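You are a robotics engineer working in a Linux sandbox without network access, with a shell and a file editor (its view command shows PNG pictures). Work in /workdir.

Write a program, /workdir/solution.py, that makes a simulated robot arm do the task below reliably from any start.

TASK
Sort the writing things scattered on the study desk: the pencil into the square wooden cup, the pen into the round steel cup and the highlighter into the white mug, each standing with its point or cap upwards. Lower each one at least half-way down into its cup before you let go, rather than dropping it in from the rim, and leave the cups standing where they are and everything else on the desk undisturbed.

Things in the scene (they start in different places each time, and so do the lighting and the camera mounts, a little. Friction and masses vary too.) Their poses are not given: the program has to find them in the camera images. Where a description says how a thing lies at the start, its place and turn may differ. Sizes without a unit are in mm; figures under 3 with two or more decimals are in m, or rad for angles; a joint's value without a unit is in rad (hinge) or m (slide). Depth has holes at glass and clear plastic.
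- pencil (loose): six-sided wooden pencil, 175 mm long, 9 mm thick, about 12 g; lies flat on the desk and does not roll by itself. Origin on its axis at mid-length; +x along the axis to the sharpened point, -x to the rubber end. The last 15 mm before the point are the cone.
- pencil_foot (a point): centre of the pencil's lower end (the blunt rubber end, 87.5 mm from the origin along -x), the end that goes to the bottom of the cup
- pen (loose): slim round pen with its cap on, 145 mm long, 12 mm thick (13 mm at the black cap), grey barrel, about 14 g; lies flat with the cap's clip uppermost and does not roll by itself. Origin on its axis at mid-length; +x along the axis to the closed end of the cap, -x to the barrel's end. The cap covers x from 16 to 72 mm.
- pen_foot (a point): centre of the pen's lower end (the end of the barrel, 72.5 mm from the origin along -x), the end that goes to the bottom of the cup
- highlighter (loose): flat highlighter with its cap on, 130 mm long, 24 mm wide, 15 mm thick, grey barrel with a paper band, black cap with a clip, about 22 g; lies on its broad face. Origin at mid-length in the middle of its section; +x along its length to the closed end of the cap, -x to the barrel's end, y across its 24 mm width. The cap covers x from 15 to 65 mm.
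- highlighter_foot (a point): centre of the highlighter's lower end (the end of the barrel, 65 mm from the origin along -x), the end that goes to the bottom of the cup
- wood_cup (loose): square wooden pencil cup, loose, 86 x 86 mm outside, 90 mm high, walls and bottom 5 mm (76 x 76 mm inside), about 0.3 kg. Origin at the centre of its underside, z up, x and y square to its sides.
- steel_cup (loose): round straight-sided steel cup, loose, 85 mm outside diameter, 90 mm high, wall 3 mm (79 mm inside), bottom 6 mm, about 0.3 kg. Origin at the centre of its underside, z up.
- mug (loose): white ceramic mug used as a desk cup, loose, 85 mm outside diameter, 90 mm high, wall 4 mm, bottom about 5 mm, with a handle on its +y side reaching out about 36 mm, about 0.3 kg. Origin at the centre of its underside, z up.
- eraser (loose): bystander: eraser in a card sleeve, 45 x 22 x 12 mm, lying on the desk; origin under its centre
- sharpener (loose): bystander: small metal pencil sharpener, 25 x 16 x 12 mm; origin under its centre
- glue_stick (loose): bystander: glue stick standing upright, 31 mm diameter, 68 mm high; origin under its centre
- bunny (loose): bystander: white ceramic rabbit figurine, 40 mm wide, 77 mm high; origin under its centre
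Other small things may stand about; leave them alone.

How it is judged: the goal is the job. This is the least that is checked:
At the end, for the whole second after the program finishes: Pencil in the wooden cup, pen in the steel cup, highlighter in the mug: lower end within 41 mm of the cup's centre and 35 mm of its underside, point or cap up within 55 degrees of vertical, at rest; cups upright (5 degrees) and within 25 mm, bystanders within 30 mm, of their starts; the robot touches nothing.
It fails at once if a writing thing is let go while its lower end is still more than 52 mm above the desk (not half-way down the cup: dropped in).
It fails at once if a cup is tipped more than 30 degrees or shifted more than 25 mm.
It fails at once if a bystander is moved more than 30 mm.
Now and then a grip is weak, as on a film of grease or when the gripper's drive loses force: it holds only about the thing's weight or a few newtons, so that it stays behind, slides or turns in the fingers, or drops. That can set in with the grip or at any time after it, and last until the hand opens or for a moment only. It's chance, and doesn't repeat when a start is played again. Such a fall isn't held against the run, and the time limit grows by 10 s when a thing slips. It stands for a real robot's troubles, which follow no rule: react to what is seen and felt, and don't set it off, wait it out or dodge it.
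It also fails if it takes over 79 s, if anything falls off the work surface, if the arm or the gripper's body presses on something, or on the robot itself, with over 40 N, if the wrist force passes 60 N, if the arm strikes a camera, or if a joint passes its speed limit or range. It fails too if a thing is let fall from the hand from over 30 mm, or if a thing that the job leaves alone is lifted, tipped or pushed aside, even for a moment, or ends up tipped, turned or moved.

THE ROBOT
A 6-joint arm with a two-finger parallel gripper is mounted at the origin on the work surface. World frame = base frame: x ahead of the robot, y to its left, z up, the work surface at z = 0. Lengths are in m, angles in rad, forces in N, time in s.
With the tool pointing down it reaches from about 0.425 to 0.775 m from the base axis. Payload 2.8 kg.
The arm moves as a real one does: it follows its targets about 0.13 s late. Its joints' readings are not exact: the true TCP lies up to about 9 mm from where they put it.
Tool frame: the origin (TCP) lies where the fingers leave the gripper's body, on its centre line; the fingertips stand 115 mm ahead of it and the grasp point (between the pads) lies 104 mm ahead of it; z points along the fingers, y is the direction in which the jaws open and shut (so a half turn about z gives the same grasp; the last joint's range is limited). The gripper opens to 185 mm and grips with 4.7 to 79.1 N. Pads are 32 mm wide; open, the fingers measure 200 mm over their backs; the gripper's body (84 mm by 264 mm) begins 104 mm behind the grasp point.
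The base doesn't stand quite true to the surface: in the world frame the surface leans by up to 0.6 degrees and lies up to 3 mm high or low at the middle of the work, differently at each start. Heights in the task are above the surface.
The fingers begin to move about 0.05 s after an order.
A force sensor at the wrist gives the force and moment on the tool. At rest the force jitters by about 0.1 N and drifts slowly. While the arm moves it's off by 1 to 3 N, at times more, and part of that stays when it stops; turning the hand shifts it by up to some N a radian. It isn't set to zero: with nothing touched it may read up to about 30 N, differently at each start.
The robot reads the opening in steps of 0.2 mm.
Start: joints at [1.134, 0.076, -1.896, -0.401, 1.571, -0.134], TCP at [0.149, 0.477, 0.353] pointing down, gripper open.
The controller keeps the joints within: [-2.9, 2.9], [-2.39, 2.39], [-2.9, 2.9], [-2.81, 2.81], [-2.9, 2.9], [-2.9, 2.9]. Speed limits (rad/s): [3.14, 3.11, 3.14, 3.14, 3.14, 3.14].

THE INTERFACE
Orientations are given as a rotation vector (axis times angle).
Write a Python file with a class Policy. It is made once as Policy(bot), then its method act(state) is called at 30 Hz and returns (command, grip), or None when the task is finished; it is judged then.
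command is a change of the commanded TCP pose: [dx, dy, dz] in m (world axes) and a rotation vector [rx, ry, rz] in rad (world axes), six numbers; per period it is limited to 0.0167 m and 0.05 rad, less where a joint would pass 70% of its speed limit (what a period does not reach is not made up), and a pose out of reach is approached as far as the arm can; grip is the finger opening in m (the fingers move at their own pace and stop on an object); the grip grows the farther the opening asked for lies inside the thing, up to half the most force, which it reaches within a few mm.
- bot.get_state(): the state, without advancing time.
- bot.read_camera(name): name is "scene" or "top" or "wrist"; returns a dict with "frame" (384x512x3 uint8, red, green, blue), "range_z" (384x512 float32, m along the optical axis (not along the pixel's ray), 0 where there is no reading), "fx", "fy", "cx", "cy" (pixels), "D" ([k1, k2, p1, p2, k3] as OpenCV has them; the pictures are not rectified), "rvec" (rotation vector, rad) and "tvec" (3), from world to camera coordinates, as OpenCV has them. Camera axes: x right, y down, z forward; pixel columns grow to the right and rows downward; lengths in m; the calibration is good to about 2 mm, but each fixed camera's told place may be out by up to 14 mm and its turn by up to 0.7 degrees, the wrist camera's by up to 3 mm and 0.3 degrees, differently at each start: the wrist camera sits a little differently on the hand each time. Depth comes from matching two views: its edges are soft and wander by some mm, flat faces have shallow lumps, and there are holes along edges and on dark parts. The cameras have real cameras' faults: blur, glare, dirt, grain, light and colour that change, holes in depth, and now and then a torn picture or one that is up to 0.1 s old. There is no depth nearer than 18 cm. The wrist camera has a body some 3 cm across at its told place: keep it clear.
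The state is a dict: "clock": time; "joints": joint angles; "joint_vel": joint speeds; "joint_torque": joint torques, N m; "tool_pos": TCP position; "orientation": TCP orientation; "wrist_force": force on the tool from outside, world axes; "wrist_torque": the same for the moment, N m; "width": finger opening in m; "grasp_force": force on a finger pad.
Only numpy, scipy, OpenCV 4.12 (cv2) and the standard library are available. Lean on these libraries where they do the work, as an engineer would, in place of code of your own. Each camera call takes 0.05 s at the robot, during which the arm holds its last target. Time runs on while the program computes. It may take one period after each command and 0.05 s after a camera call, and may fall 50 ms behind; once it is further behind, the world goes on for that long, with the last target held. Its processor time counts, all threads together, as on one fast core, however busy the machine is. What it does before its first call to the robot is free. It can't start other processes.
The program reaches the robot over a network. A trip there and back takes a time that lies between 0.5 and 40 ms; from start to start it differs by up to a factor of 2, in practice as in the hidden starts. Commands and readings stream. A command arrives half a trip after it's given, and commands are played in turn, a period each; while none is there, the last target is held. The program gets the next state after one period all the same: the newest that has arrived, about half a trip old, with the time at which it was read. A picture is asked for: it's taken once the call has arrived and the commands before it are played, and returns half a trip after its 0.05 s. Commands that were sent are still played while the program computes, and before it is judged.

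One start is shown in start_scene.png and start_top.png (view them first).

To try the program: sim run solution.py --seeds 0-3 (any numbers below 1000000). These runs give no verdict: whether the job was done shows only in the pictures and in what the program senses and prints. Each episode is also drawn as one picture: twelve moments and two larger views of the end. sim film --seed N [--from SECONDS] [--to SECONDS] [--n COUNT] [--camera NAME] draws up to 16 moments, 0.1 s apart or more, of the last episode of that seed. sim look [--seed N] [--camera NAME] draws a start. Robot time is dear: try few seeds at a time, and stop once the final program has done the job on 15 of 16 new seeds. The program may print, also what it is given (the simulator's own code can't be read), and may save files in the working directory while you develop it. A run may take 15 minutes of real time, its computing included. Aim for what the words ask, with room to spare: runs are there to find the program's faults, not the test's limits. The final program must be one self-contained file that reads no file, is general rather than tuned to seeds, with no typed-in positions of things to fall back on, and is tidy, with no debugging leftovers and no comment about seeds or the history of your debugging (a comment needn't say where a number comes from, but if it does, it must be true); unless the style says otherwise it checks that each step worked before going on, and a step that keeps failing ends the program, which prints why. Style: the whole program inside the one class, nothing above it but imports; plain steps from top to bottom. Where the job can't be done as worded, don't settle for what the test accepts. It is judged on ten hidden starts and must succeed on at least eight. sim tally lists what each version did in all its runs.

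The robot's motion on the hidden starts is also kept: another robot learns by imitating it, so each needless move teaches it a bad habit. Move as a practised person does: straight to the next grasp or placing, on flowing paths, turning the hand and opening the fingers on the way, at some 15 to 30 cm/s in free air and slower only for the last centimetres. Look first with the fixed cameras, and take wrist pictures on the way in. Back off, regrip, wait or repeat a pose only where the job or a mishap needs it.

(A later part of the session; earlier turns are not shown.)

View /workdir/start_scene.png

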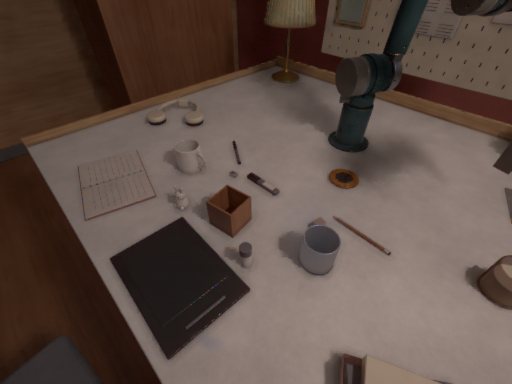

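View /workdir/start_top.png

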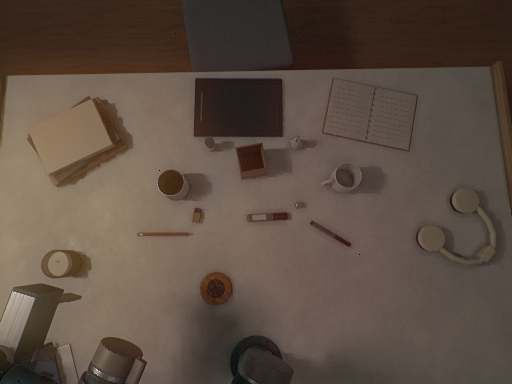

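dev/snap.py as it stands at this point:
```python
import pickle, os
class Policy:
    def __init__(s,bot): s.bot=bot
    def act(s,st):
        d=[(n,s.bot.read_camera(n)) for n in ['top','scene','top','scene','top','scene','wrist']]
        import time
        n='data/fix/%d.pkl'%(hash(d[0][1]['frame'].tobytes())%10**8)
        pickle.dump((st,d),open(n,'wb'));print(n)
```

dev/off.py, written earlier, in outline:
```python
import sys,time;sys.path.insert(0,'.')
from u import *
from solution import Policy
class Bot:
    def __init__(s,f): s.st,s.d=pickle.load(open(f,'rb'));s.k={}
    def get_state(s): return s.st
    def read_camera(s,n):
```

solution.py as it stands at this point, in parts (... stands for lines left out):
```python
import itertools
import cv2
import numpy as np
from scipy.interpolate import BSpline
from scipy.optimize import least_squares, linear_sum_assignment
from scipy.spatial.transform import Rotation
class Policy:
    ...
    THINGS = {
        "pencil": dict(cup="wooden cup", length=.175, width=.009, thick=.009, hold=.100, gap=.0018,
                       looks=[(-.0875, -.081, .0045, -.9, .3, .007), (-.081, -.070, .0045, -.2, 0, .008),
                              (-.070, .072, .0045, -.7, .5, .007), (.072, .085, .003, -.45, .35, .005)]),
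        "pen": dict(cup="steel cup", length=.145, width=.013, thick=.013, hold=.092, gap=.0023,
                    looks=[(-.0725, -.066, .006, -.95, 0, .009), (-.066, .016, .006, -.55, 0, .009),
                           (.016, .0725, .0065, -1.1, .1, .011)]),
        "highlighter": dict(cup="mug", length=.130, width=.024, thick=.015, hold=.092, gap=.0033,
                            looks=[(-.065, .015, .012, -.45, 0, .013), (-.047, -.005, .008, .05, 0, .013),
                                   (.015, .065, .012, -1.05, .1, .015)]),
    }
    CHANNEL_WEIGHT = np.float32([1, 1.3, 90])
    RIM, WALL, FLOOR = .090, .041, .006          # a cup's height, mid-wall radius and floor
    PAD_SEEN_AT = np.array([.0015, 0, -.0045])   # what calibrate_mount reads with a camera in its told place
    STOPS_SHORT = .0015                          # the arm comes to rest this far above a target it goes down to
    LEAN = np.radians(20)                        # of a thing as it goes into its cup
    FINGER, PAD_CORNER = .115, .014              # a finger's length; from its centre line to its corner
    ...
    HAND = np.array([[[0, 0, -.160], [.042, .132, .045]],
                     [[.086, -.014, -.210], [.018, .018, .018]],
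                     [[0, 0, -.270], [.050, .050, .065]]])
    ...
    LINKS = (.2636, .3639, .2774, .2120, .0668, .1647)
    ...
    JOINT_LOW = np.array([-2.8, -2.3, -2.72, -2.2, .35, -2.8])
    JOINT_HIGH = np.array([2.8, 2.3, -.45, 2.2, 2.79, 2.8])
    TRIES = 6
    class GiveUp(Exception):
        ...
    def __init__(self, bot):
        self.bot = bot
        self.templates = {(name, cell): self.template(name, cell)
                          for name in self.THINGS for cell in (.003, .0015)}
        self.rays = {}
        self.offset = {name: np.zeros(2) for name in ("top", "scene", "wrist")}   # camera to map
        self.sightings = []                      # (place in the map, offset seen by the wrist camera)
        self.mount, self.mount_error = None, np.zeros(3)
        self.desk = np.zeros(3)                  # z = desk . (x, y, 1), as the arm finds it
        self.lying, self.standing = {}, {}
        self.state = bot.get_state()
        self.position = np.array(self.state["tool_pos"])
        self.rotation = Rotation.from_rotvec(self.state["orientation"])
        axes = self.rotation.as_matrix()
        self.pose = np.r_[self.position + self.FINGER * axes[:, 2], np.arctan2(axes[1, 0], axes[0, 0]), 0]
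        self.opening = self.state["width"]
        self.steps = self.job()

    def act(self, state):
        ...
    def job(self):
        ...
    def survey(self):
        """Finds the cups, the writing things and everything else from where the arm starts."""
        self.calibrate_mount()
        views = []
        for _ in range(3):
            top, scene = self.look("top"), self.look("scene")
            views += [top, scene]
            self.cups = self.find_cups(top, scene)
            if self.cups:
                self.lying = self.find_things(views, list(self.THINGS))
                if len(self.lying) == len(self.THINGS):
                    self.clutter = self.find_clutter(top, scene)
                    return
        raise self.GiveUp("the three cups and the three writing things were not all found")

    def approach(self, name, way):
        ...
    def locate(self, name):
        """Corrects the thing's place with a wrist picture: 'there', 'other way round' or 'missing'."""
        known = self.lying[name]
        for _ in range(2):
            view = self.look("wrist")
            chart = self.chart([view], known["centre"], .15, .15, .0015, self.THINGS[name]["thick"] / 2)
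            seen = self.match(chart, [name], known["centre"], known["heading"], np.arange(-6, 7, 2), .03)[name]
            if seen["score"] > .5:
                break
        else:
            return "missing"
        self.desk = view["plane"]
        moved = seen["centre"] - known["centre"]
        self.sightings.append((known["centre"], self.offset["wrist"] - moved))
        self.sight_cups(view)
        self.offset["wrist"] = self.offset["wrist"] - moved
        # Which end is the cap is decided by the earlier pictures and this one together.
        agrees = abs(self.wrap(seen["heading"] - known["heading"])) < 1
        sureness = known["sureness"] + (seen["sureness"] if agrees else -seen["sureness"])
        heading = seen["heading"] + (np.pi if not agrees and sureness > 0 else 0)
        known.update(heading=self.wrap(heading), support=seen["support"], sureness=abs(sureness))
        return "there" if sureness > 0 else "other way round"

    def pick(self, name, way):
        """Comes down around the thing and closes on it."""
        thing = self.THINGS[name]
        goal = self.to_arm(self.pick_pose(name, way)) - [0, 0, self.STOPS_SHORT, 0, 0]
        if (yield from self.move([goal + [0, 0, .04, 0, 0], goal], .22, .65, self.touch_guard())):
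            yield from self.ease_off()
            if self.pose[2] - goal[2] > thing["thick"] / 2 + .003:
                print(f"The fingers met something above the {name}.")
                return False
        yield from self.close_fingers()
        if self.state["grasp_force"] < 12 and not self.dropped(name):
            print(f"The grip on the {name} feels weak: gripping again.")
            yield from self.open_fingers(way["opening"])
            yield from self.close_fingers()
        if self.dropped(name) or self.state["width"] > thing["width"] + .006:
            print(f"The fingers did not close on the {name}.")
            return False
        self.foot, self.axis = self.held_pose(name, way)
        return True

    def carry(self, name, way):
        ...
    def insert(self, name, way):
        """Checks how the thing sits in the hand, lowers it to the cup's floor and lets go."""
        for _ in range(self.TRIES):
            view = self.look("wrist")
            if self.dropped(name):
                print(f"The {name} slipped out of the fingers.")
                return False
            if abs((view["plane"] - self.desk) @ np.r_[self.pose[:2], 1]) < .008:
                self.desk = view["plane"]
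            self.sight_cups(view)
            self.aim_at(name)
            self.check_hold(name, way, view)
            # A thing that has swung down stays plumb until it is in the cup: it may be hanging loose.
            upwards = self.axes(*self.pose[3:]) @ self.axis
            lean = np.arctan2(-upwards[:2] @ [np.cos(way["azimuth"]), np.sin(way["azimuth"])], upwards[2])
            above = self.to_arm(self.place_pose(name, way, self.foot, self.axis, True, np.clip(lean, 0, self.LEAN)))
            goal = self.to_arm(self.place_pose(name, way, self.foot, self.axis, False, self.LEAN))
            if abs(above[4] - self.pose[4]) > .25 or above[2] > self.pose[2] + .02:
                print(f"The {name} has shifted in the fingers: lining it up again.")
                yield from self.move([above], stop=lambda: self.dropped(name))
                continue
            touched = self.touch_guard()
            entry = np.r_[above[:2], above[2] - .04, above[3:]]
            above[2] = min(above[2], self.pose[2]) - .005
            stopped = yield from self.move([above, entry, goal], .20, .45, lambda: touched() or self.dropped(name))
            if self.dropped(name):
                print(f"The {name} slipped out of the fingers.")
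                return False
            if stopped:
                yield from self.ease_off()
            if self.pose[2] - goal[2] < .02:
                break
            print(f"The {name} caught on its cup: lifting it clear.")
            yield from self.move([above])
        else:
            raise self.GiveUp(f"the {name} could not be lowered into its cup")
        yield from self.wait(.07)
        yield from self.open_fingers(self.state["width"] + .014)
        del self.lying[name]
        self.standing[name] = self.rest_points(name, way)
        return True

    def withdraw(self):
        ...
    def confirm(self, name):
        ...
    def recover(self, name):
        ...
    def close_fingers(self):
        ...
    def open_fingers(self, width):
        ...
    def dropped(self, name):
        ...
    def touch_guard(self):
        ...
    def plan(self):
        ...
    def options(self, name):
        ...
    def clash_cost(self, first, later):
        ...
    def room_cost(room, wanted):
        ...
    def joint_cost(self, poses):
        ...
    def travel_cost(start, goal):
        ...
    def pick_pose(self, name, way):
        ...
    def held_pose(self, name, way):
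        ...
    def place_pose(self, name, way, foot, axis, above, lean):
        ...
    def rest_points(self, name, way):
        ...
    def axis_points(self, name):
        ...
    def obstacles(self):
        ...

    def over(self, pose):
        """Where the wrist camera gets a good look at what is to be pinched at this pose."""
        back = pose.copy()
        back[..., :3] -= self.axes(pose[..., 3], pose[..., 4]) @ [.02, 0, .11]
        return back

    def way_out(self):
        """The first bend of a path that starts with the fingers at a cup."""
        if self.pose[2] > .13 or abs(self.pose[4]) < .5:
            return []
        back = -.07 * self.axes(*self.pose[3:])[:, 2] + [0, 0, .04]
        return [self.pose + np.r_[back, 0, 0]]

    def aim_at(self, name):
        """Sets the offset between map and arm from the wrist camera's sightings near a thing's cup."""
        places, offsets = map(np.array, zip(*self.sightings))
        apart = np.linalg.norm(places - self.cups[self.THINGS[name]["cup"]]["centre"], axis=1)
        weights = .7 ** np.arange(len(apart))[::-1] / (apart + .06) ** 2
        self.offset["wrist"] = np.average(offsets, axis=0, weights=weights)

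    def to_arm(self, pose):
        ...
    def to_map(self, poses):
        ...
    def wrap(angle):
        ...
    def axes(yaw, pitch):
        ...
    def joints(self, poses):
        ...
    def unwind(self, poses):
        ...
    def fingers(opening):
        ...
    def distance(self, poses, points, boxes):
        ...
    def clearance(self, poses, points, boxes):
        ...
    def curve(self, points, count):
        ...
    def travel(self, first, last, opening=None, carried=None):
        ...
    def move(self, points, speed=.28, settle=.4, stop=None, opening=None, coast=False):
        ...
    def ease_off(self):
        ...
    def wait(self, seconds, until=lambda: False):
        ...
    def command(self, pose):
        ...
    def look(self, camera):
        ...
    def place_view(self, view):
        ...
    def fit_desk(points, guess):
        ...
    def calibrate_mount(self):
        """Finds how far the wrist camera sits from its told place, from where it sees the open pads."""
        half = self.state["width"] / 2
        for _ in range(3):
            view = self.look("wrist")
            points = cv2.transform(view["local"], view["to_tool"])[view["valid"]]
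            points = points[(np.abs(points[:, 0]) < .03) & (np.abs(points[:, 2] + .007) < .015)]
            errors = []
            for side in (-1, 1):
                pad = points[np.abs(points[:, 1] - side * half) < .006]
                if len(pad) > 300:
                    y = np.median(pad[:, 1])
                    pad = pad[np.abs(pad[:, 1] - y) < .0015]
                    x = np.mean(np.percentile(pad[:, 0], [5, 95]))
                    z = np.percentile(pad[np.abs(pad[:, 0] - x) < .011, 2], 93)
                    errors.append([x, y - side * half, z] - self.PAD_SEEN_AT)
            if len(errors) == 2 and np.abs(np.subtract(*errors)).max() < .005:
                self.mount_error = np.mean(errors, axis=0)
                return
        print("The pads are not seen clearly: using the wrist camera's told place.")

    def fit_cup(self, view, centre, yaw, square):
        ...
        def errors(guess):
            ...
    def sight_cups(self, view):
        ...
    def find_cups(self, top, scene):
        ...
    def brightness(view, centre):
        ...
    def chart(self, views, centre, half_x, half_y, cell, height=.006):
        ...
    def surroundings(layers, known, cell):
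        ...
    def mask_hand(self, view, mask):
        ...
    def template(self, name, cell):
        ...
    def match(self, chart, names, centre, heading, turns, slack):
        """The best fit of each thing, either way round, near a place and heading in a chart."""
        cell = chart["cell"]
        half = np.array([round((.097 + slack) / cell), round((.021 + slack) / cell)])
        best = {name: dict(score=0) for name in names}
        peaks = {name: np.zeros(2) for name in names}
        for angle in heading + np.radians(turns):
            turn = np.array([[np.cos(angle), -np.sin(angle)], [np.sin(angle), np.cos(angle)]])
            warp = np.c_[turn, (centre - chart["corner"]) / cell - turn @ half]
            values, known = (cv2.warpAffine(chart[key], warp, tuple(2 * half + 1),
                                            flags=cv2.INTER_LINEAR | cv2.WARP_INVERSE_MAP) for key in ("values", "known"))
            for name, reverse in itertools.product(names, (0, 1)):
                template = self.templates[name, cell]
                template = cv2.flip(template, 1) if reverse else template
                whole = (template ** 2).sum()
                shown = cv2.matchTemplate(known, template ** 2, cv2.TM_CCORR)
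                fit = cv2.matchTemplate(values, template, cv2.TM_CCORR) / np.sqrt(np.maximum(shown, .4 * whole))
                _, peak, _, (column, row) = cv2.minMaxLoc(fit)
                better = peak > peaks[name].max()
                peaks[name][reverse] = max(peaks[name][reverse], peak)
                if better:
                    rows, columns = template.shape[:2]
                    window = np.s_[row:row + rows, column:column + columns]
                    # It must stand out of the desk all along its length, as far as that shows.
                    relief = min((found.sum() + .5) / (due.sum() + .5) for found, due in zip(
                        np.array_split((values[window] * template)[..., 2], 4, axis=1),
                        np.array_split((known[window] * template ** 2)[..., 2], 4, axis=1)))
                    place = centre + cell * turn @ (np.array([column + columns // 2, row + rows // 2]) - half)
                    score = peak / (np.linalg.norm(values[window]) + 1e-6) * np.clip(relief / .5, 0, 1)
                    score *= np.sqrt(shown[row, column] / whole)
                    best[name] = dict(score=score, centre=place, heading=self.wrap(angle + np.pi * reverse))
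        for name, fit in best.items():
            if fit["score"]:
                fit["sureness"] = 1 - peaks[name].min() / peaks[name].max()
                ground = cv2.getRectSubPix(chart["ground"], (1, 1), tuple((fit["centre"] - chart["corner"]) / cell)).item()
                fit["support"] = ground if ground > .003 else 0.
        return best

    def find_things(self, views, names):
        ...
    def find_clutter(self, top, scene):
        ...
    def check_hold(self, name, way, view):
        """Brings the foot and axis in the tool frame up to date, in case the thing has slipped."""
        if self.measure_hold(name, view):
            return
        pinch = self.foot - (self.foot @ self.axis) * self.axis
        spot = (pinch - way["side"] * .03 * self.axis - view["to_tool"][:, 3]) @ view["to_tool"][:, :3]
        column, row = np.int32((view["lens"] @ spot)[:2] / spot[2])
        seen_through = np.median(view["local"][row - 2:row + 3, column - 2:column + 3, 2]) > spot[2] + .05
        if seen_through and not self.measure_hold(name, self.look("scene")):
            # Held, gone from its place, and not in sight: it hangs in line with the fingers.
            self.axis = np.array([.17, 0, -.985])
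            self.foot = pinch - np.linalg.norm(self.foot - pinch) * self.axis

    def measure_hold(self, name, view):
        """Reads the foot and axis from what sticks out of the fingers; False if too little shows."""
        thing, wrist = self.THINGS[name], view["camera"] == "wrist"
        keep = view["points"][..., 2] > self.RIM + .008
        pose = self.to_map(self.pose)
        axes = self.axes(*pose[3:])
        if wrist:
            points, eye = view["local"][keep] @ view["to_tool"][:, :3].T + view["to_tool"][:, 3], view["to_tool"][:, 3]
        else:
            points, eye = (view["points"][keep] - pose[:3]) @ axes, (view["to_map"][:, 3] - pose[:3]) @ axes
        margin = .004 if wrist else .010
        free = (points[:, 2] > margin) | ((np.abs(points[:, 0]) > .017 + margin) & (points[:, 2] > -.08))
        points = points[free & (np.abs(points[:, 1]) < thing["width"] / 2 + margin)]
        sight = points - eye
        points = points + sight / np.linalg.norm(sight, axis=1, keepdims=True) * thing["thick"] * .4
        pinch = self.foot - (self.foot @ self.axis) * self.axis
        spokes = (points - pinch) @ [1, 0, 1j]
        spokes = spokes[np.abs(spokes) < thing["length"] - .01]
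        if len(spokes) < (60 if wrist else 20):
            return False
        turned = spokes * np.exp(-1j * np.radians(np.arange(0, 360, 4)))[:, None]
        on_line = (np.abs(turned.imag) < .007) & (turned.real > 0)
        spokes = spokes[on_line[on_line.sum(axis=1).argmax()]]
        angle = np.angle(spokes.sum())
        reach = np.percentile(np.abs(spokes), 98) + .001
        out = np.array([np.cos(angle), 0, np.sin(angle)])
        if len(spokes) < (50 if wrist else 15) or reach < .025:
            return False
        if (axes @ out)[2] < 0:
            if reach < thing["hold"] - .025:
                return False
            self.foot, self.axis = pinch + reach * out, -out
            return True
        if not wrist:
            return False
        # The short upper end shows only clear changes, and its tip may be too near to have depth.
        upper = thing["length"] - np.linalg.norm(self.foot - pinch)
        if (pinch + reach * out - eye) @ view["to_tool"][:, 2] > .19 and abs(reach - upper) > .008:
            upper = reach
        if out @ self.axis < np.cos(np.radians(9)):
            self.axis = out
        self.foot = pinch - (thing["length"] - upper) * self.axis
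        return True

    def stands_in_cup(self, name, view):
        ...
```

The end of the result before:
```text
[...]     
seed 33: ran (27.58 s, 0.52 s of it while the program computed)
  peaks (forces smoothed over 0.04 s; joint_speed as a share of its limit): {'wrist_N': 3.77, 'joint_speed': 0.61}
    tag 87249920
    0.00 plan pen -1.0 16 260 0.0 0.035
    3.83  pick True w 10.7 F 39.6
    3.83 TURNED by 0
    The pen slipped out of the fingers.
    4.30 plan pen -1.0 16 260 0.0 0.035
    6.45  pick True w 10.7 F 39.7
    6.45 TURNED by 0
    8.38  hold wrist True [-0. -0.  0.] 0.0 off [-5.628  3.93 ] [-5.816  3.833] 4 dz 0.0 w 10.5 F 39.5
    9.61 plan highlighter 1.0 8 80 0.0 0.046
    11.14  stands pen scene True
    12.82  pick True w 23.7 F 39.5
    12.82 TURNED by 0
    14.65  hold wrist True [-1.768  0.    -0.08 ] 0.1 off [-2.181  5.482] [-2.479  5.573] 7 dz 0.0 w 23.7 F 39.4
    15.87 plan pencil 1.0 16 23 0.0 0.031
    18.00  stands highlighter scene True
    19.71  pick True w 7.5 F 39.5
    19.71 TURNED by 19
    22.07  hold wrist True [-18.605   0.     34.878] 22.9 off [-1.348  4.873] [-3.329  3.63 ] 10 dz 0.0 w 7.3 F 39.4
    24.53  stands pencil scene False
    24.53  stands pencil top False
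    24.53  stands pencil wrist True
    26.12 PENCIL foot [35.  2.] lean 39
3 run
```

```bash
cd /workdir; python3 - <<'E'
s=open('solution.py').read()
def rep(a,b):
    global s
    assert s.count(a)==1,a
    s=s.replace(a,b)
def between(a,b,new):
    global s
    i=s.index(a);j=s.index(b,i);s=s[:i]+new+s[j:]
rep("        self.lying, self.standing = {}, {}\n","        self.lying, self.standing = {}, {}\n        self.cups = self.clutter = None\n        self.foot = self.axis = None             # of the thing in the hand, in the tool frame\n        self.at_cup = False\n")
between("    def way_out","    def aim_at",'''    def way_out(self):
        """The first bend of the next path, if that starts with the fingers in a cup's mouth."""
        if not self.at_cup:
            return []
        self.at_cup = False
        back = -.07 * self.axes(*self.pose[3:])[:, 2] + [0, 0, .04]
        return [self.pose + np.r_[back, 0, 0]]

''')
rep("            touched = self.touch_guard()\n","            self.at_cup, touched = True, self.touch_guard()\n")
rep('''            yield from self.move([above])
''','''            yield from self.move([above])
            self.at_cup = False
''')
rep('''            print(f"The fingers did not close on the {name}.")
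''','''            print(f"The fingers did not close on the {name}.")
            yield from self.open_fingers(way["opening"])
''')
between('''        for _ in range(2):
            view = self.look("wrist")
            chart''','''        else:
            return "missing"''','''        for sweep, enough in ((6, .65), (30, .5)):
            view = self.look("wrist")
            chart = self.chart([view], known["centre"], .15, .15, .0015, self.THINGS[name]["thick"] / 2)
            turns = np.arange(-sweep, sweep + 1, 2)
            seen = self.match(chart, [name], known["centre"], known["heading"], turns, .03)[name]
            if seen["score"] > enough and abs(seen["turn"]) < sweep:
                break
''')
rep('''        for angle in heading + np.radians(turns):
''','''        for degrees in turns:
            angle = heading + np.radians(degrees)
''')
rep("dict(score=score, centre=place, heading=self.wrap(angle + np.pi * reverse))","dict(score=score, centre=place, turn=degrees,\n                                      heading=self.wrap(angle + np.pi * reverse))")
rep('''        for _ in range(3):
            top, scene = self.look("top"), self.look("scene")
            views += [top, scene]
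            self.cups = self.find_cups(top, scene)
            if self.cups:
''','''        for _ in range(self.TRIES):
            top, scene = self.look("top"), self.look("scene")
            self.cups = self.find_cups(top, scene)
            if self.cups:
                views += [top, scene]
''')
rep('''        if self.measure_hold(name, view):
            return
''','''        if self.measure_hold(name, view) or self.measure_hold(name, self.look("scene")):
            return
''')
rep('''        seen_through = np.median(view["local"][row - 2:row + 3, column - 2:column + 3, 2]) > spot[2] + .05
        if seen_through and not self.measure_hold(name, self.look("scene")):
''','''        if np.median(view["local"][row - 2:row + 3, column - 2:column + 3, 2]) > spot[2] + .05:
''')
rep('''            if reach < thing["hold"] - .025:
                return False
            self.foot, self.axis = pinch + reach * out, -out
''','''            held = np.linalg.norm(self.foot - pinch)
            if reach < held - .025:
                return False
            self.foot, self.axis = pinch + max(reach, held - .004) * out, -out
''')
open('solution.py','w').write(s)
E
wc -l solution.py
sim run dev/snap.py --seeds 100-131 | grep -E "ran|data" | paste - - > snaps.txt
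awk '{gsub(":","",$2); system("mv "$NF" data/fix/s"($2-84)".pkl")}' snaps.txt
OMP_NUM_THREADS=1 python3 dev/off.py | cut -c1-190 | tail -32
```

View /workdir/m1.png

View /workdir/m2.png

```text
974 solution.py
16 {'wrist': 0, 'top': 0, 'scene': 0} 0.50 0.02 [-1.5 -0.4  0.3] [ -9. -24.] {'pencil': 0.84, 'pen': 0.9, 'highlighter': 0.94} 694 highlighter [1.     0.2793 0.     0.046  1.7453]
17 {'wrist': 0, 'top': 0, 'scene': 0} 0.50 0.02 [-0.6  0.1 -0.7] [-13.  -7.] {'pencil': 0.86, 'pen': 0.89, 'highlighter': 0.94} 586 pen [-1.      0.2793  0.      0.035   2.0944]
18 {'wrist': 0, 'top': 0, 'scene': 0} 0.50 0.02 [ 2.2 -0.8  2.2] [14.  9.] {'pencil': 0.88, 'pen': 0.9, 'highlighter': 0.93} 708 pencil [1.     0.2793 0.     0.031  1.7587]
19 {'wrist': 0, 'top': 0, 'scene': 0} 0.50 0.02 [-0.8  1.2 -0.4] [ 4. 31.] {'pencil': 0.86, 'pen': 0.91, 'highlighter': 0.91} 706 highlighter [1.     0.2793 0.     0.046  4.5379]
20 {'wrist': 0, 'top': 0, 'scene': 0} 0.49 0.02 [-0.9 -0.9 -0. ] [-13.   2.] {'pencil': 0.91, 'pen': 0.88, 'highlighter': 0.94} 685 highlighter [1.     0.1396 0.     0.046  1.0472]
21 {'wrist': 0, 'top': 0, 'scene': 0} 0.48 0.02 [ 1.6  2.3 -0.5] [13. 19.] {'pencil': 0.9, 'pen': 0.9, 'highlighter': 0.95} 807 pencil [-1.      0.4189  0.      0.031   3.3173]
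22 {'wrist': 0, 'top': 0, 'scene': 0} 0.49 0.02 [ 0.9 -0.  -0.6] [-1. -6.] {'pencil': 0.85, 'pen': 0.84, 'highlighter': 0.94} 645 highlighter [1.     0.1396 0.     0.046  0.6981]
23 {'wrist': 0, 'top': 0, 'scene': 0} 0.48 0.02 [1.  0.1 0.7] [-15. -10.] {'pencil': 0.88, 'pen': 0.9, 'highlighter': 0.94} 670 highlighter [1.     0.2793 0.     0.046  1.0472]
24 {'wrist': 0, 'top': 0, 'scene': 0} 0.49 0.02 [-1.6 -0.5  1.4] [  8. -11.] {'pencil': 0.86, 'pen': 0.93, 'highlighter': 0.91} 843 pen [1.     0.2793 0.     0.035  4.5379]
25 {'wrist': 0, 'top': 0, 'scene': 0} 0.49 0.02 [ 1.7  2.5 -0.1] [ -5. -34.] {'pencil': 0.85, 'pen': 0.92, 'highlighter': 0.95} 676 highlighter [1.     0.2793 0.     0.046  1.7453]
26 {'wrist': 0, 'top': 0, 'scene': 0} 0.49 0.02 [-0.5 -0.3 -1.1] [-20.  -4.] {'pencil': 0.85, 'pen': 0.9, 'highlighter': 0.93} 723 highlighter [1.     0.2793 0.     0.046  4.1888]
27 {'wrist': 0, 'top': 0, 'scene': 0} 0.49 0.02 [-0.2  0.2 -0.1] [  7. -20.] {'pencil': 0.86, 'pen': 0.89, 'highlighter': 0.94} 694 pen [1.     0.1396 0.     0.035  4.1888]
28 {'wrist': 0, 'top': 0, 'scene': 0} 0.50 0.00 [ 1.5  1.1 -0.5] [-10.  18.] {'pencil': 0.86, 'pen': 0.88, 'highlighter': 0.95} 696 GiveUp("the pencil or its cup is out of the hand's reach")
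29 {'wrist': 0, 'top': 0, 'scene': 0} 0.52 0.02 [3.  0.2 0.2] [17. -0.] {'pencil': 0.68, 'pen': 0.91, 'highlighter': 0.94} 758 pencil [-1.      0.2793  0.      0.031   4.6895]
30 {'wrist': 0, 'top': 0, 'scene': 0} 0.51 0.02 [ 0.1 -0.5  0.5] [-13. -26.] {'pencil': 0.89, 'pen': 0.91, 'highlighter': 0.94} 717 pencil [1.     0.2793 0.     0.031  4.471 ]
31 {'wrist': 0, 'top': 0, 'scene': 0} 0.51 0.02 [ 2.2 -0.6  2.9] [-20.  14.] {'pencil': 0.85, 'pen': 0.86, 'highlighter': 0.93} 786 highlighter [1.     0.2793 0.     0.046  1.0472]
32 {'wrist': 0, 'top': 0, 'scene': 0} 0.51 0.02 [ 3.3 -1.9  0.3] [-2.  9.] {'pencil': 0.81, 'pen': 0.92, 'highlighter': 0.94} 861 pen [-1.      0.2793  0.      0.035   4.5379]
33 {'wrist': 0, 'top': 0, 'scene': 0} 0.52 0.02 [ 1.8 -0.2  2.5] [ 5. 14.] {'pencil': 0.85, 'pen': 0.9, 'highlighter': 0.9} 778 pencil [-1.      0.4189  0.      0.031   1.8134]
34 {'wrist': 0, 'top': 0, 'scene': 0} 0.51 0.02 [ 1.3 -1.3 -0.5] [5. 6.] {'pencil': 0.84, 'pen': 0.88, 'highlighter': 0.93} 873 pen [1.     0.2793 0.     0.035  4.5379]
35 {'wrist': 0, 'top': 0, 'scene': 0} 0.51 0.02 [-2.1  0.3 -2.2] [ 4. 20.] {'pencil': 0.82, 'pen': 0.92, 'highlighter': 0.93} 706 pencil [1.     0.1396 0.     0.031  1.3765]
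36 {'wrist': 0, 'top': 0, 'scene': 0} 0.50 0.02 [ 1.2 -1.8  0.9] [-1. -8.] {'pencil': 0.84, 'pen': 0.9, 'highlighter': 0.9} 643 pen [1.     0.2793 0.     0.035  1.7453]
37 {'wrist': 0, 'top': 0, 'scene': 0} 0.50 0.02 [ 2.8  1.5 -0.9] [ -6. -22.] {'pencil': 0.88, 'pen': 0.9, 'highlighter': 0.94} 1090 pen [-1.      0.2793  0.      0.035   1.3963]
38 {'wrist': 0, 'top': 0, 'scene': 0} 0.50 0.02 [ 0.2 -0.   1.3] [-15. -11.] {'pencil': 0.85, 'pen': 0.93, 'highlighter': 0.91} 746 highlighter [-1.      0.2793  0.      0.046   4.5379]
39 {'wrist': 0, 'top': 0, 'scene': 0} 0.51 0.02 [ 0.3 -0.6 -1.1] [13.  8.] {'pencil': 0.69, 'pen': 0.89, 'highlighter': 0.88} 811 pencil [1.     0.2793 0.     0.031  1.6678]
40 {'wrist': 0, 'top': 0, 'scene': 0} 0.50 0.02 [-0.5 -0.   0.6] [ 15. -22.] {'pencil': 0.87, 'pen': 0.92, 'highlighter': 0.94} 827 pencil [1.     0.2793 0.     0.031  5.0334]
41 {'wrist': 0, 'top': 0, 'scene': 0} 0.50 0.02 [ 0.6  0.7 -0.1] [-5.  0.] {'pencil': 0.85, 'pen': 0.9, 'highlighter': 0.95} 689 pen [1.     0.2793 0.     0.035  4.8869]
42 {'wrist': 0, 'top': 0, 'scene': 0} 0.51 0.01 [ 0.4 -1.   1.1] [ -4. -17.] {'pencil': 0.87, 'pen': 0.88, 'highlighter': 0.95} 639 highlighter [1.     0.1396 0.     0.046  4.8869]
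43 {'wrist': 0, 'top': 0, 'scene': 0} 0.51 0.02 [ 0.3 -1.3  1.2] [13. 10.] {'pencil': 0.82, 'pen': 0.91, 'highlighter': 0.93} 678 highlighter [1.     0.1396 0.     0.046  1.0472]
44 {'wrist': 0, 'top': 0, 'scene': 0} 0.51 0.02 [ 2.8  1.3 -0. ] [ 7. -4.] {'pencil': 0.84, 'pen': 0.89, 'highlighter': 0.94} 603 highlighter [1.     0.2793 0.     0.046  1.0472]
45 {'wrist': 0, 'top': 0, 'scene': 0} 0.50 0.02 [-0.8 -1.6  1. ] [-9.  8.] {'pencil': 0.85, 'pen': 0.85, 'highlighter': 0.9} 724 pencil [1.     0.2793 0.     0.031  1.8404]
46 {'wrist': 0, 'top': 0, 'scene': 0} 0.51 0.02 [-0.5  2.4  0.2] [9. 6.] {'pencil': 0.84, 'pen': 0.88, 'highlighter': 0.92} 771 pencil [-1.      0.2793  0.      0.031   1.5561]
47 {'wrist': 0, 'top': 0, 'scene': 0} 0.51 0.02 [ 2.2 -1.3  0.6] [-14. -11.] {'pencil': 0.87, 'pen': 0.9, 'highlighter': 0.93} 682 highlighter [-1.      0.2793  0.      0.046   4.1888]
```

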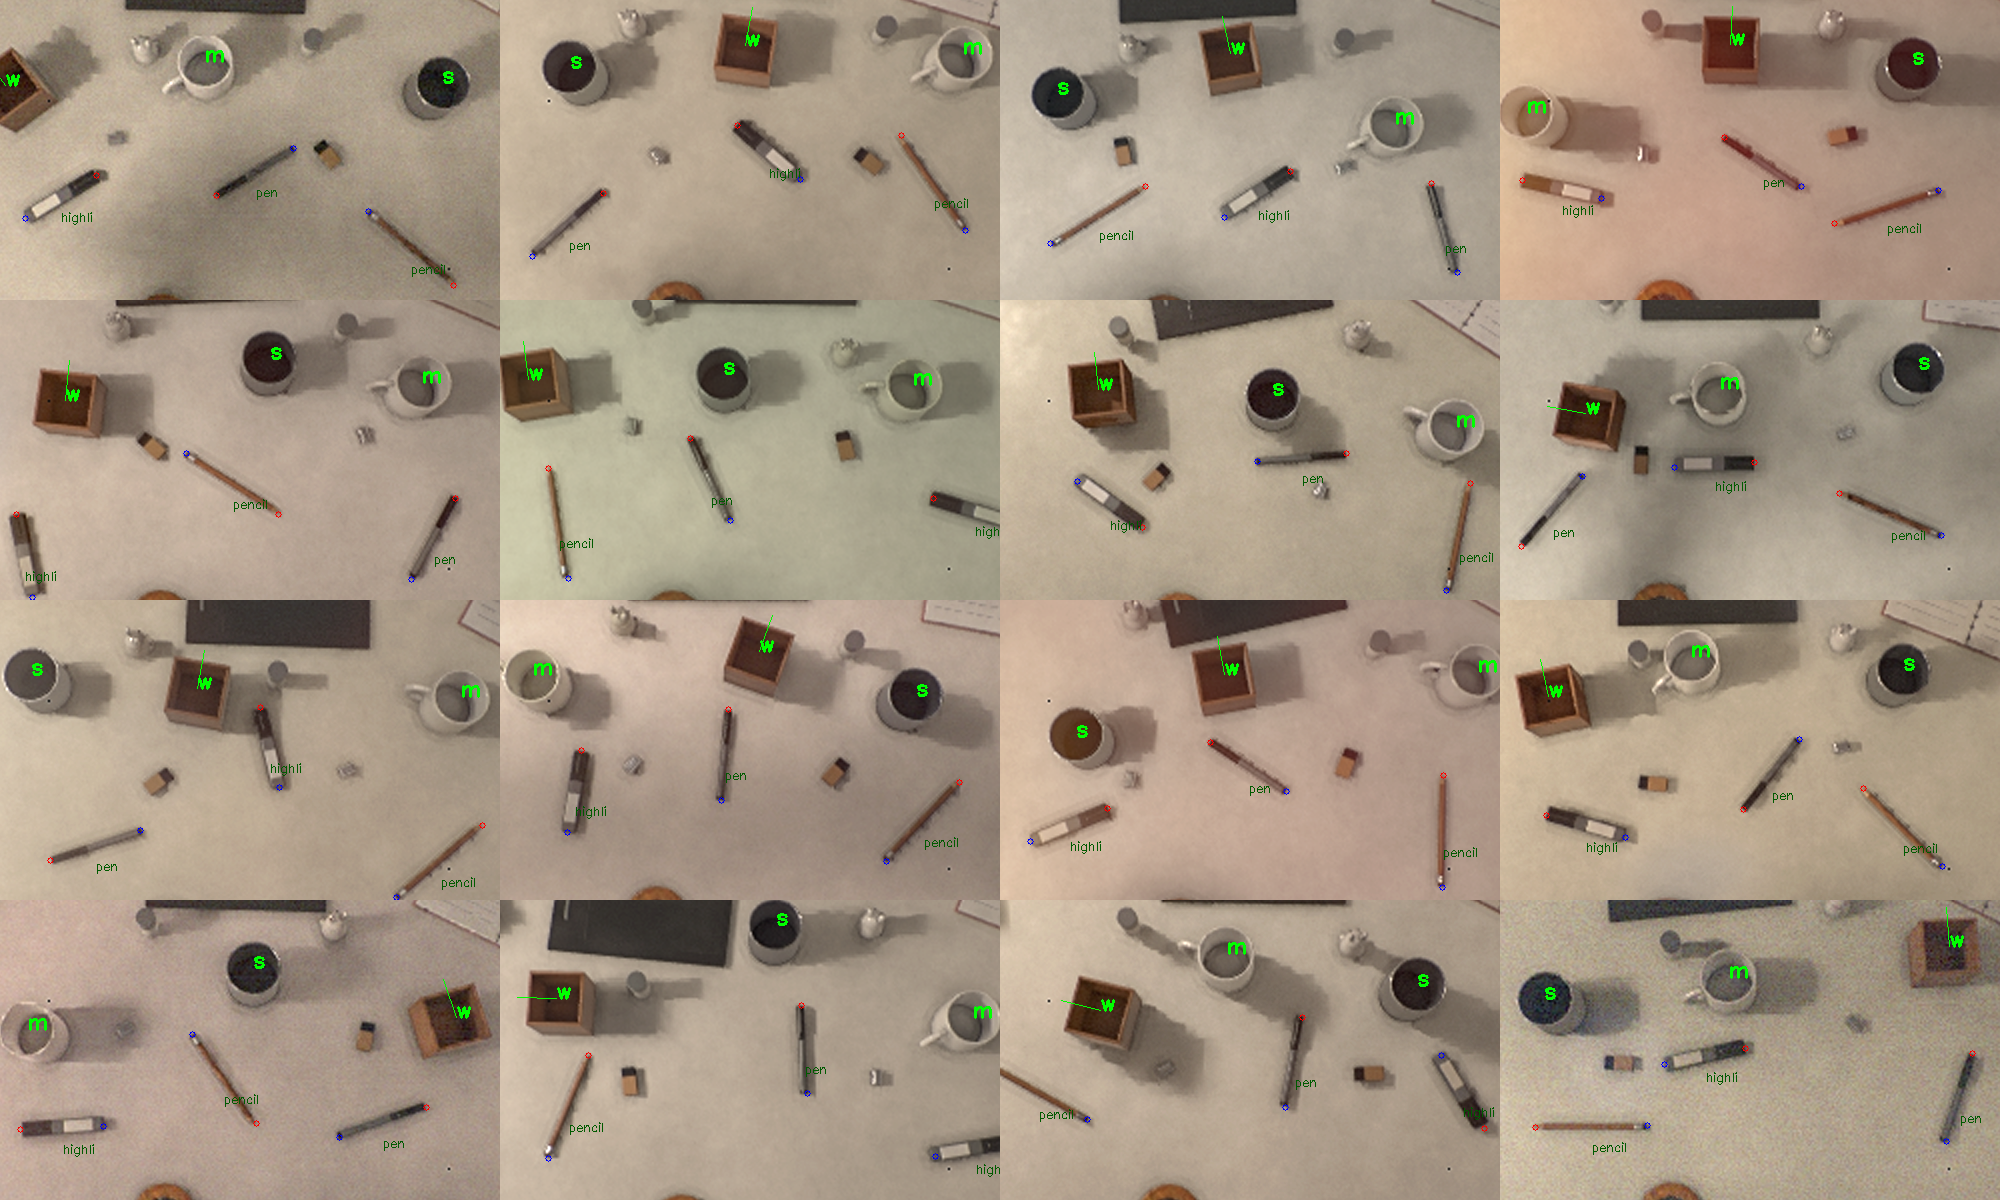

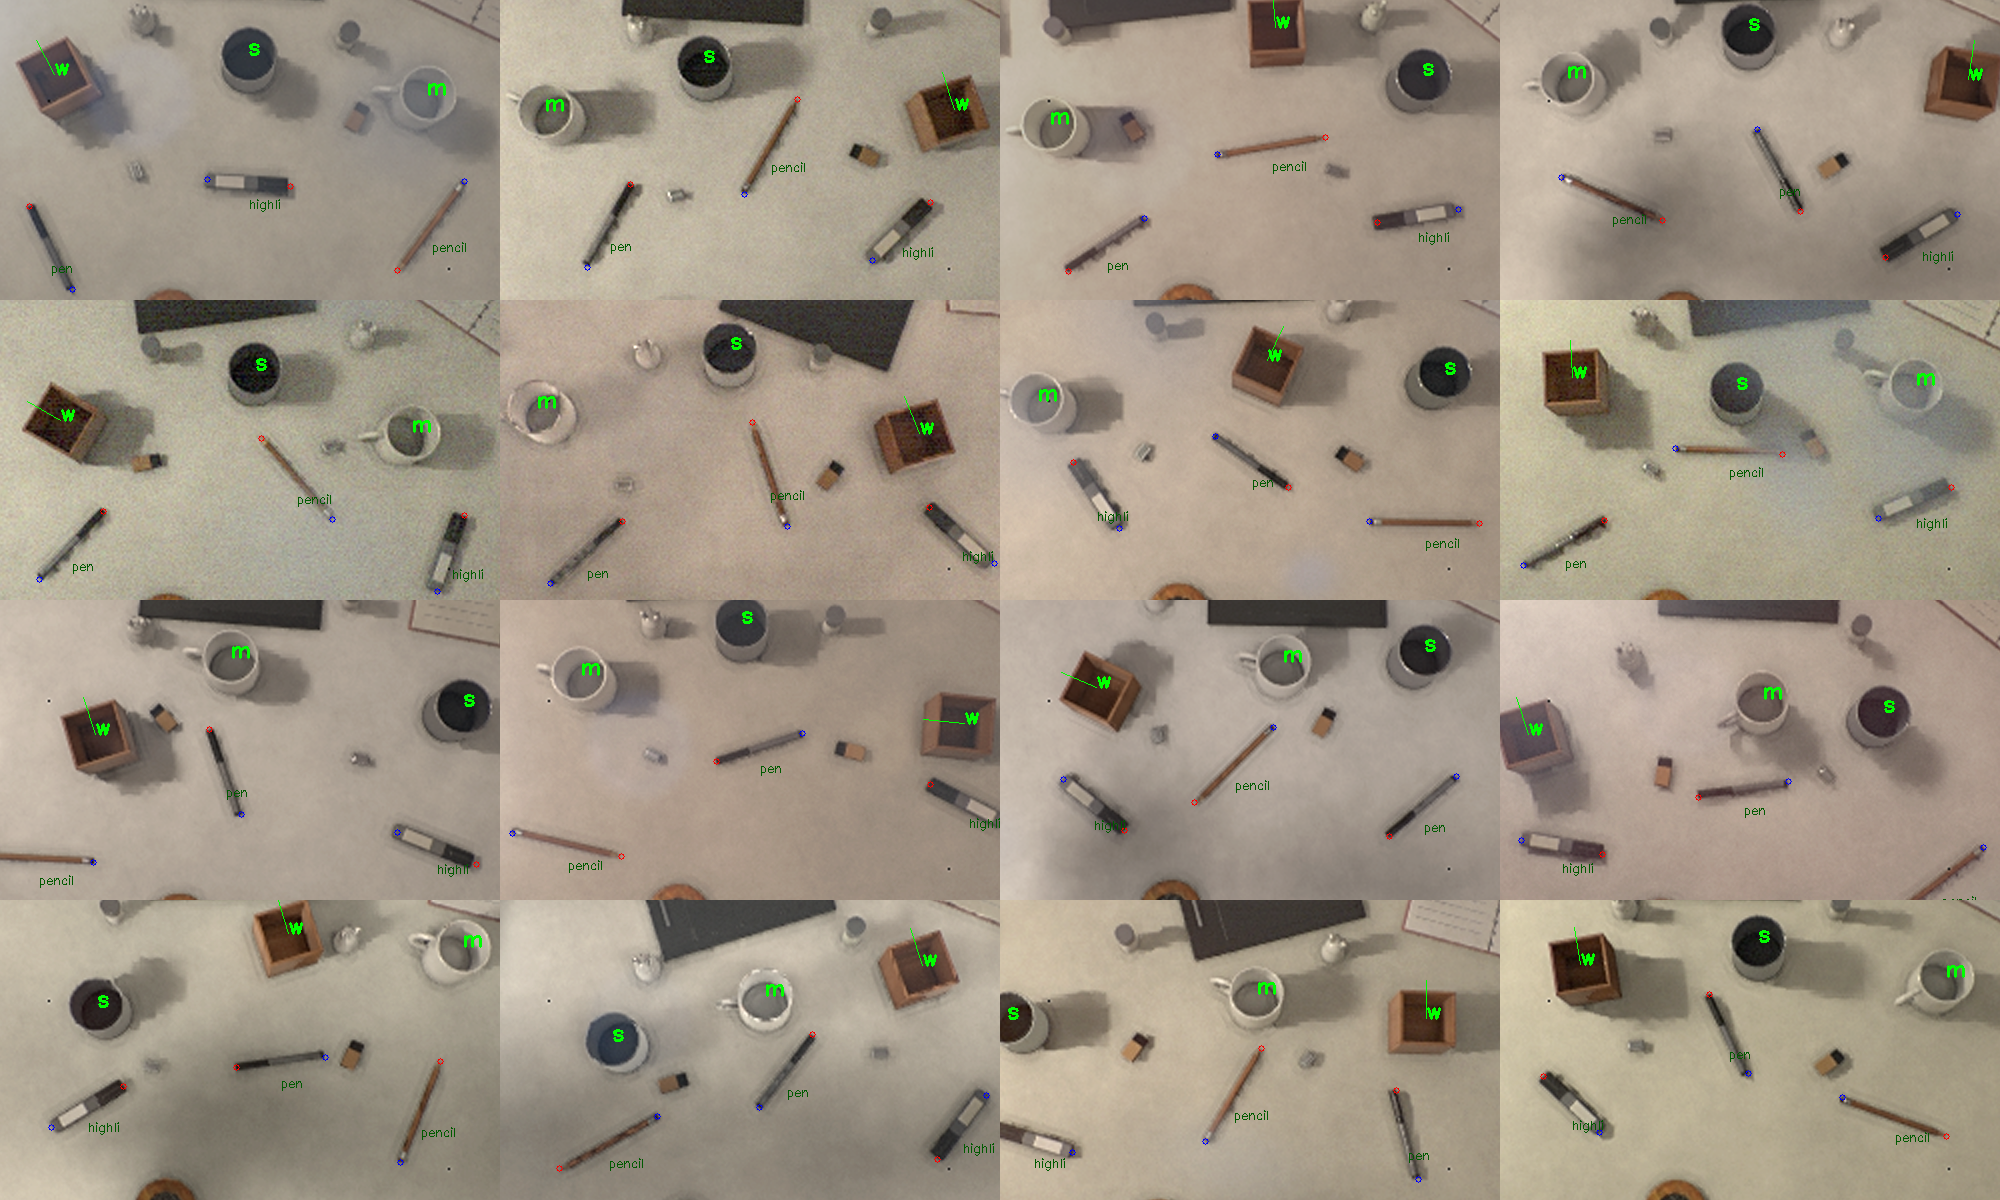

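```bash
cd /workdir; cat > dev/k.py <<'E'
from off import *
p=Policy(Bot('data/fix/s28.pkl'));p.survey();c=p.cups['wooden cup'];print(c,p.lying['pencil'])
for side in(1,-1):
  for t in(0,8,16,24,32):
    w=dict(side=np.float64(side),tilt=np.radians(t),extra=0.);pk=p.pick_pose('pencil',w);print(side,t,p.joints(pk)[2:],p.joints(p.over(pk))[2:],p.clearance(pk[None],p.clutter[p.clutter[:,2]>.06],p.HAND))
    if side==1:
      for k in range(4):
        w['azimuth']=c['yaw']+k*np.pi/2;print('        ',k,*(p.joints(p.place_pose('pencil',w,*p.held_pose('pencil',w),f,p.LEAN))[2:] for f in(0,1)))
E
python3 dev/k.py; grep -n "def " solution.py
```

```text
{'centre': array([ 0.5292, -0.3026]), 'yaw': np.float64(0.2823184084333952), 'square': True, 'misfit': np.float64(2.5943665178189628e-06)} {'score': np.float32(0.8646479), 'centre': array([0.4407, 0.0459]), 'turn': -3, 'heading': np.float64(-2.4958208303518914), 'sureness': np.float64(0.024462977144499964), 'support': 0.0}
1 0 [-2.5083 -1.5617  1.5708 -0.7119] [-2.4365 -0.9965  1.5708 -0.7437] [0.0547]
         0 [-0.      1.3173  0.9517 -0.2623] [-0.      1.47    0.9431 -0.2672]
         1 [-1.7344 -2.6161  0.6635 -2.6573] [-1.9188 -2.4945  0.6814 -2.6762]
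         2 [-2.0254 -2.3847  2.714   2.2166] [-2.15   -2.2114  2.6996  2.2639]
         3 [-0.      1.3644  2.0141  0.1737] [-0.      1.5159  2.0205  0.1766]
1 8 [-2.6271 -1.9092  1.6684 -0.7712] [-2.6175 -1.2774  1.6749 -0.8382] [0.071]
         0 [-0.      1.1909  0.9849 -0.3606] [-0.      1.3492  0.9769 -0.3672]
         1 [-1.9337 -2.4899  0.7554 -2.5417] [-2.06   -2.2913  0.7707 -2.5622]
         2 [-2.1533 -2.2155  2.5836  2.1219] [-2.2174 -1.9475  2.5721  2.1615]
         3 [-0.      1.2538  1.9926  0.2409] [-0.      1.4106  1.9987  0.245 ]
1 16 [-2.7246 -2.2993  1.7793 -0.8297] [-2.7978 -1.6353  1.799  -0.9441] [0.0868]
         0 [-0.      1.0666  1.0283 -0.4534] [-0.      1.2314  1.021  -0.4615]
         1 [-2.0613 -2.3244  0.8609 -2.4673] [-2.1259 -2.0476  0.8736 -2.4875]
         2 [-2.2073 -2.0359  2.447   2.0821] [-2.2112 -1.6952  2.4375  2.1153]
         3 [-0.      1.1415  1.9641  0.3062] [-0.      1.3044  1.9699  0.3114]
1 24 [-2.7899 -2.7055  1.9032 -0.8872] [-3.0105 -2.273   1.9423 -1.0656] [0.102]
         0 [-0.6865  0.5538  1.0815 -0.5401] [-0.2605  0.9697  1.075  -0.5496]
         1 [-2.1278 -2.1224  0.9731 -2.4243] [-2.1293 -1.7809  0.9835 -2.4434]
         2 [-2.2128 -1.8463  2.3081  2.072 ] [-2.1616 -1.4614  2.3001  2.1002]
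         3 [-0.5168  0.7335  1.9284  0.3692] [-0.      1.1977  1.9337  0.3755]
1 32 [-2.8093 -3.0551  2.0392 -0.9436] [-3.1416 -2.8811  2.0996 -1.2085] [0.1164]
         0 [-0.975   0.2685  1.1444 -0.6205] [-0.7052  0.6064  1.1388 -0.6312]
         1 [-2.1421 -1.8925  1.0873 -2.4045] [-2.0845 -1.5098  1.0954 -2.4223]
         2 [-2.1827 -1.6511  2.1695  2.0797] [-2.0841 -1.2465  2.163   2.1043]
         3 [-0.8739  0.4119  1.8854  0.4295] [-0.5426  0.7816  1.89    0.4369]
-1 0 [-2.5083 -1.5617  1.5708  2.4297] [-2.3299 -0.9662  1.5708  2.4591] [0.0547]
-1 8 [-2.6271 -1.9092  1.6684  2.3704] [-2.5089 -1.2244  1.6676  2.3783] [0.071]
-1 16 [-2.7246 -2.2993  1.7793  2.3119] [-2.6837 -1.5275  1.7836  2.2883] [0.0868]
-1 24 [-2.7899 -2.7055  1.9032  2.2544] [-2.8631 -1.943   1.9197  2.1855] [0.102]
-1 32 [-2.8093 -3.0551  2.0392  2.198 ] [-3.1416 -2.9812  2.074   2.0639] [0.1164]
55:    def __init__(self, bot):
76:    def act(self, state):
86:    def job(self):
121:    def survey(self):
136:    def approach(self, name, way):
141:    def locate(self, name):
165:    def pick(self, name, way):
186:    def carry(self, name, way):
196:    def insert(self, name, way):
239:    def withdraw(self):
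245:    def confirm(self, name):
260:    def recover(self, name):
283:    def close_fingers(self):
294:    def open_fingers(self, width):
300:    def dropped(self, name):
303:    def touch_guard(self):
310:    def plan(self):
332:    def options(self, name):
369:    def clash_cost(self, first, later):
376:    def room_cost(room, wanted):
379:    def joint_cost(self, poses):
386:    def travel_cost(start, goal):
391:    def pick_pose(self, name, way):
401:    def held_pose(self, name, way):
410:    def place_pose(self, name, way, foot, axis, above, lean):
426:    def rest_points(self, name, way):
436:    def axis_points(self, name):
441:    def obstacles(self):
444:    def over(self, pose):
450:    def way_out(self):
458:    def aim_at(self, name):
465:    def to_arm(self, pose):
469:    def to_map(self, poses):
478:    def wrap(angle):
482:    def axes(yaw, pitch):
487:    def joints(self, poses):
504:    def unwind(self, poses):
511:    def fingers(opening):
515:    def distance(self, poses, points, boxes):
521:    def clearance(self, poses, points, boxes):
526:    def curve(self, points, count):
533:    def travel(self, first, last, opening=None, carried=None):
562:    def move(self, points, speed=.28, settle=.4, stop=None, opening=None, coast=False):
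589:    def ease_off(self):
596:    def wait(self, seconds, until=lambda: False):
602:    def command(self, pose):
611:    def look(self, camera):
639:    def place_view(self, view):
648:    def fit_desk(points, guess):
662:    def calibrate_mount(self):
683:    def fit_cup(self, view, centre, yaw, square):
692:        def errors(guess):
705:    def sight_cups(self, view):
712:    def find_cups(self, top, scene):
754:    def brightness(view, centre):
762:    def chart(self, views, centre, half_x, half_y, cell, height=.006):
793:    def surroundings(layers, known, cell):
803:    def mask_hand(self, view, mask):
814:    def template(self, name, cell):
825:    def match(self, chart, names, centre, heading, turns, slack):
865:    def find_things(self, views, names):
896:    def find_clutter(self, top, scene):
910:    def check_hold(self, name, way, view):
922:    def measure_hold(self, name, view):
967:    def stands_in_cup(self, name, view):
```

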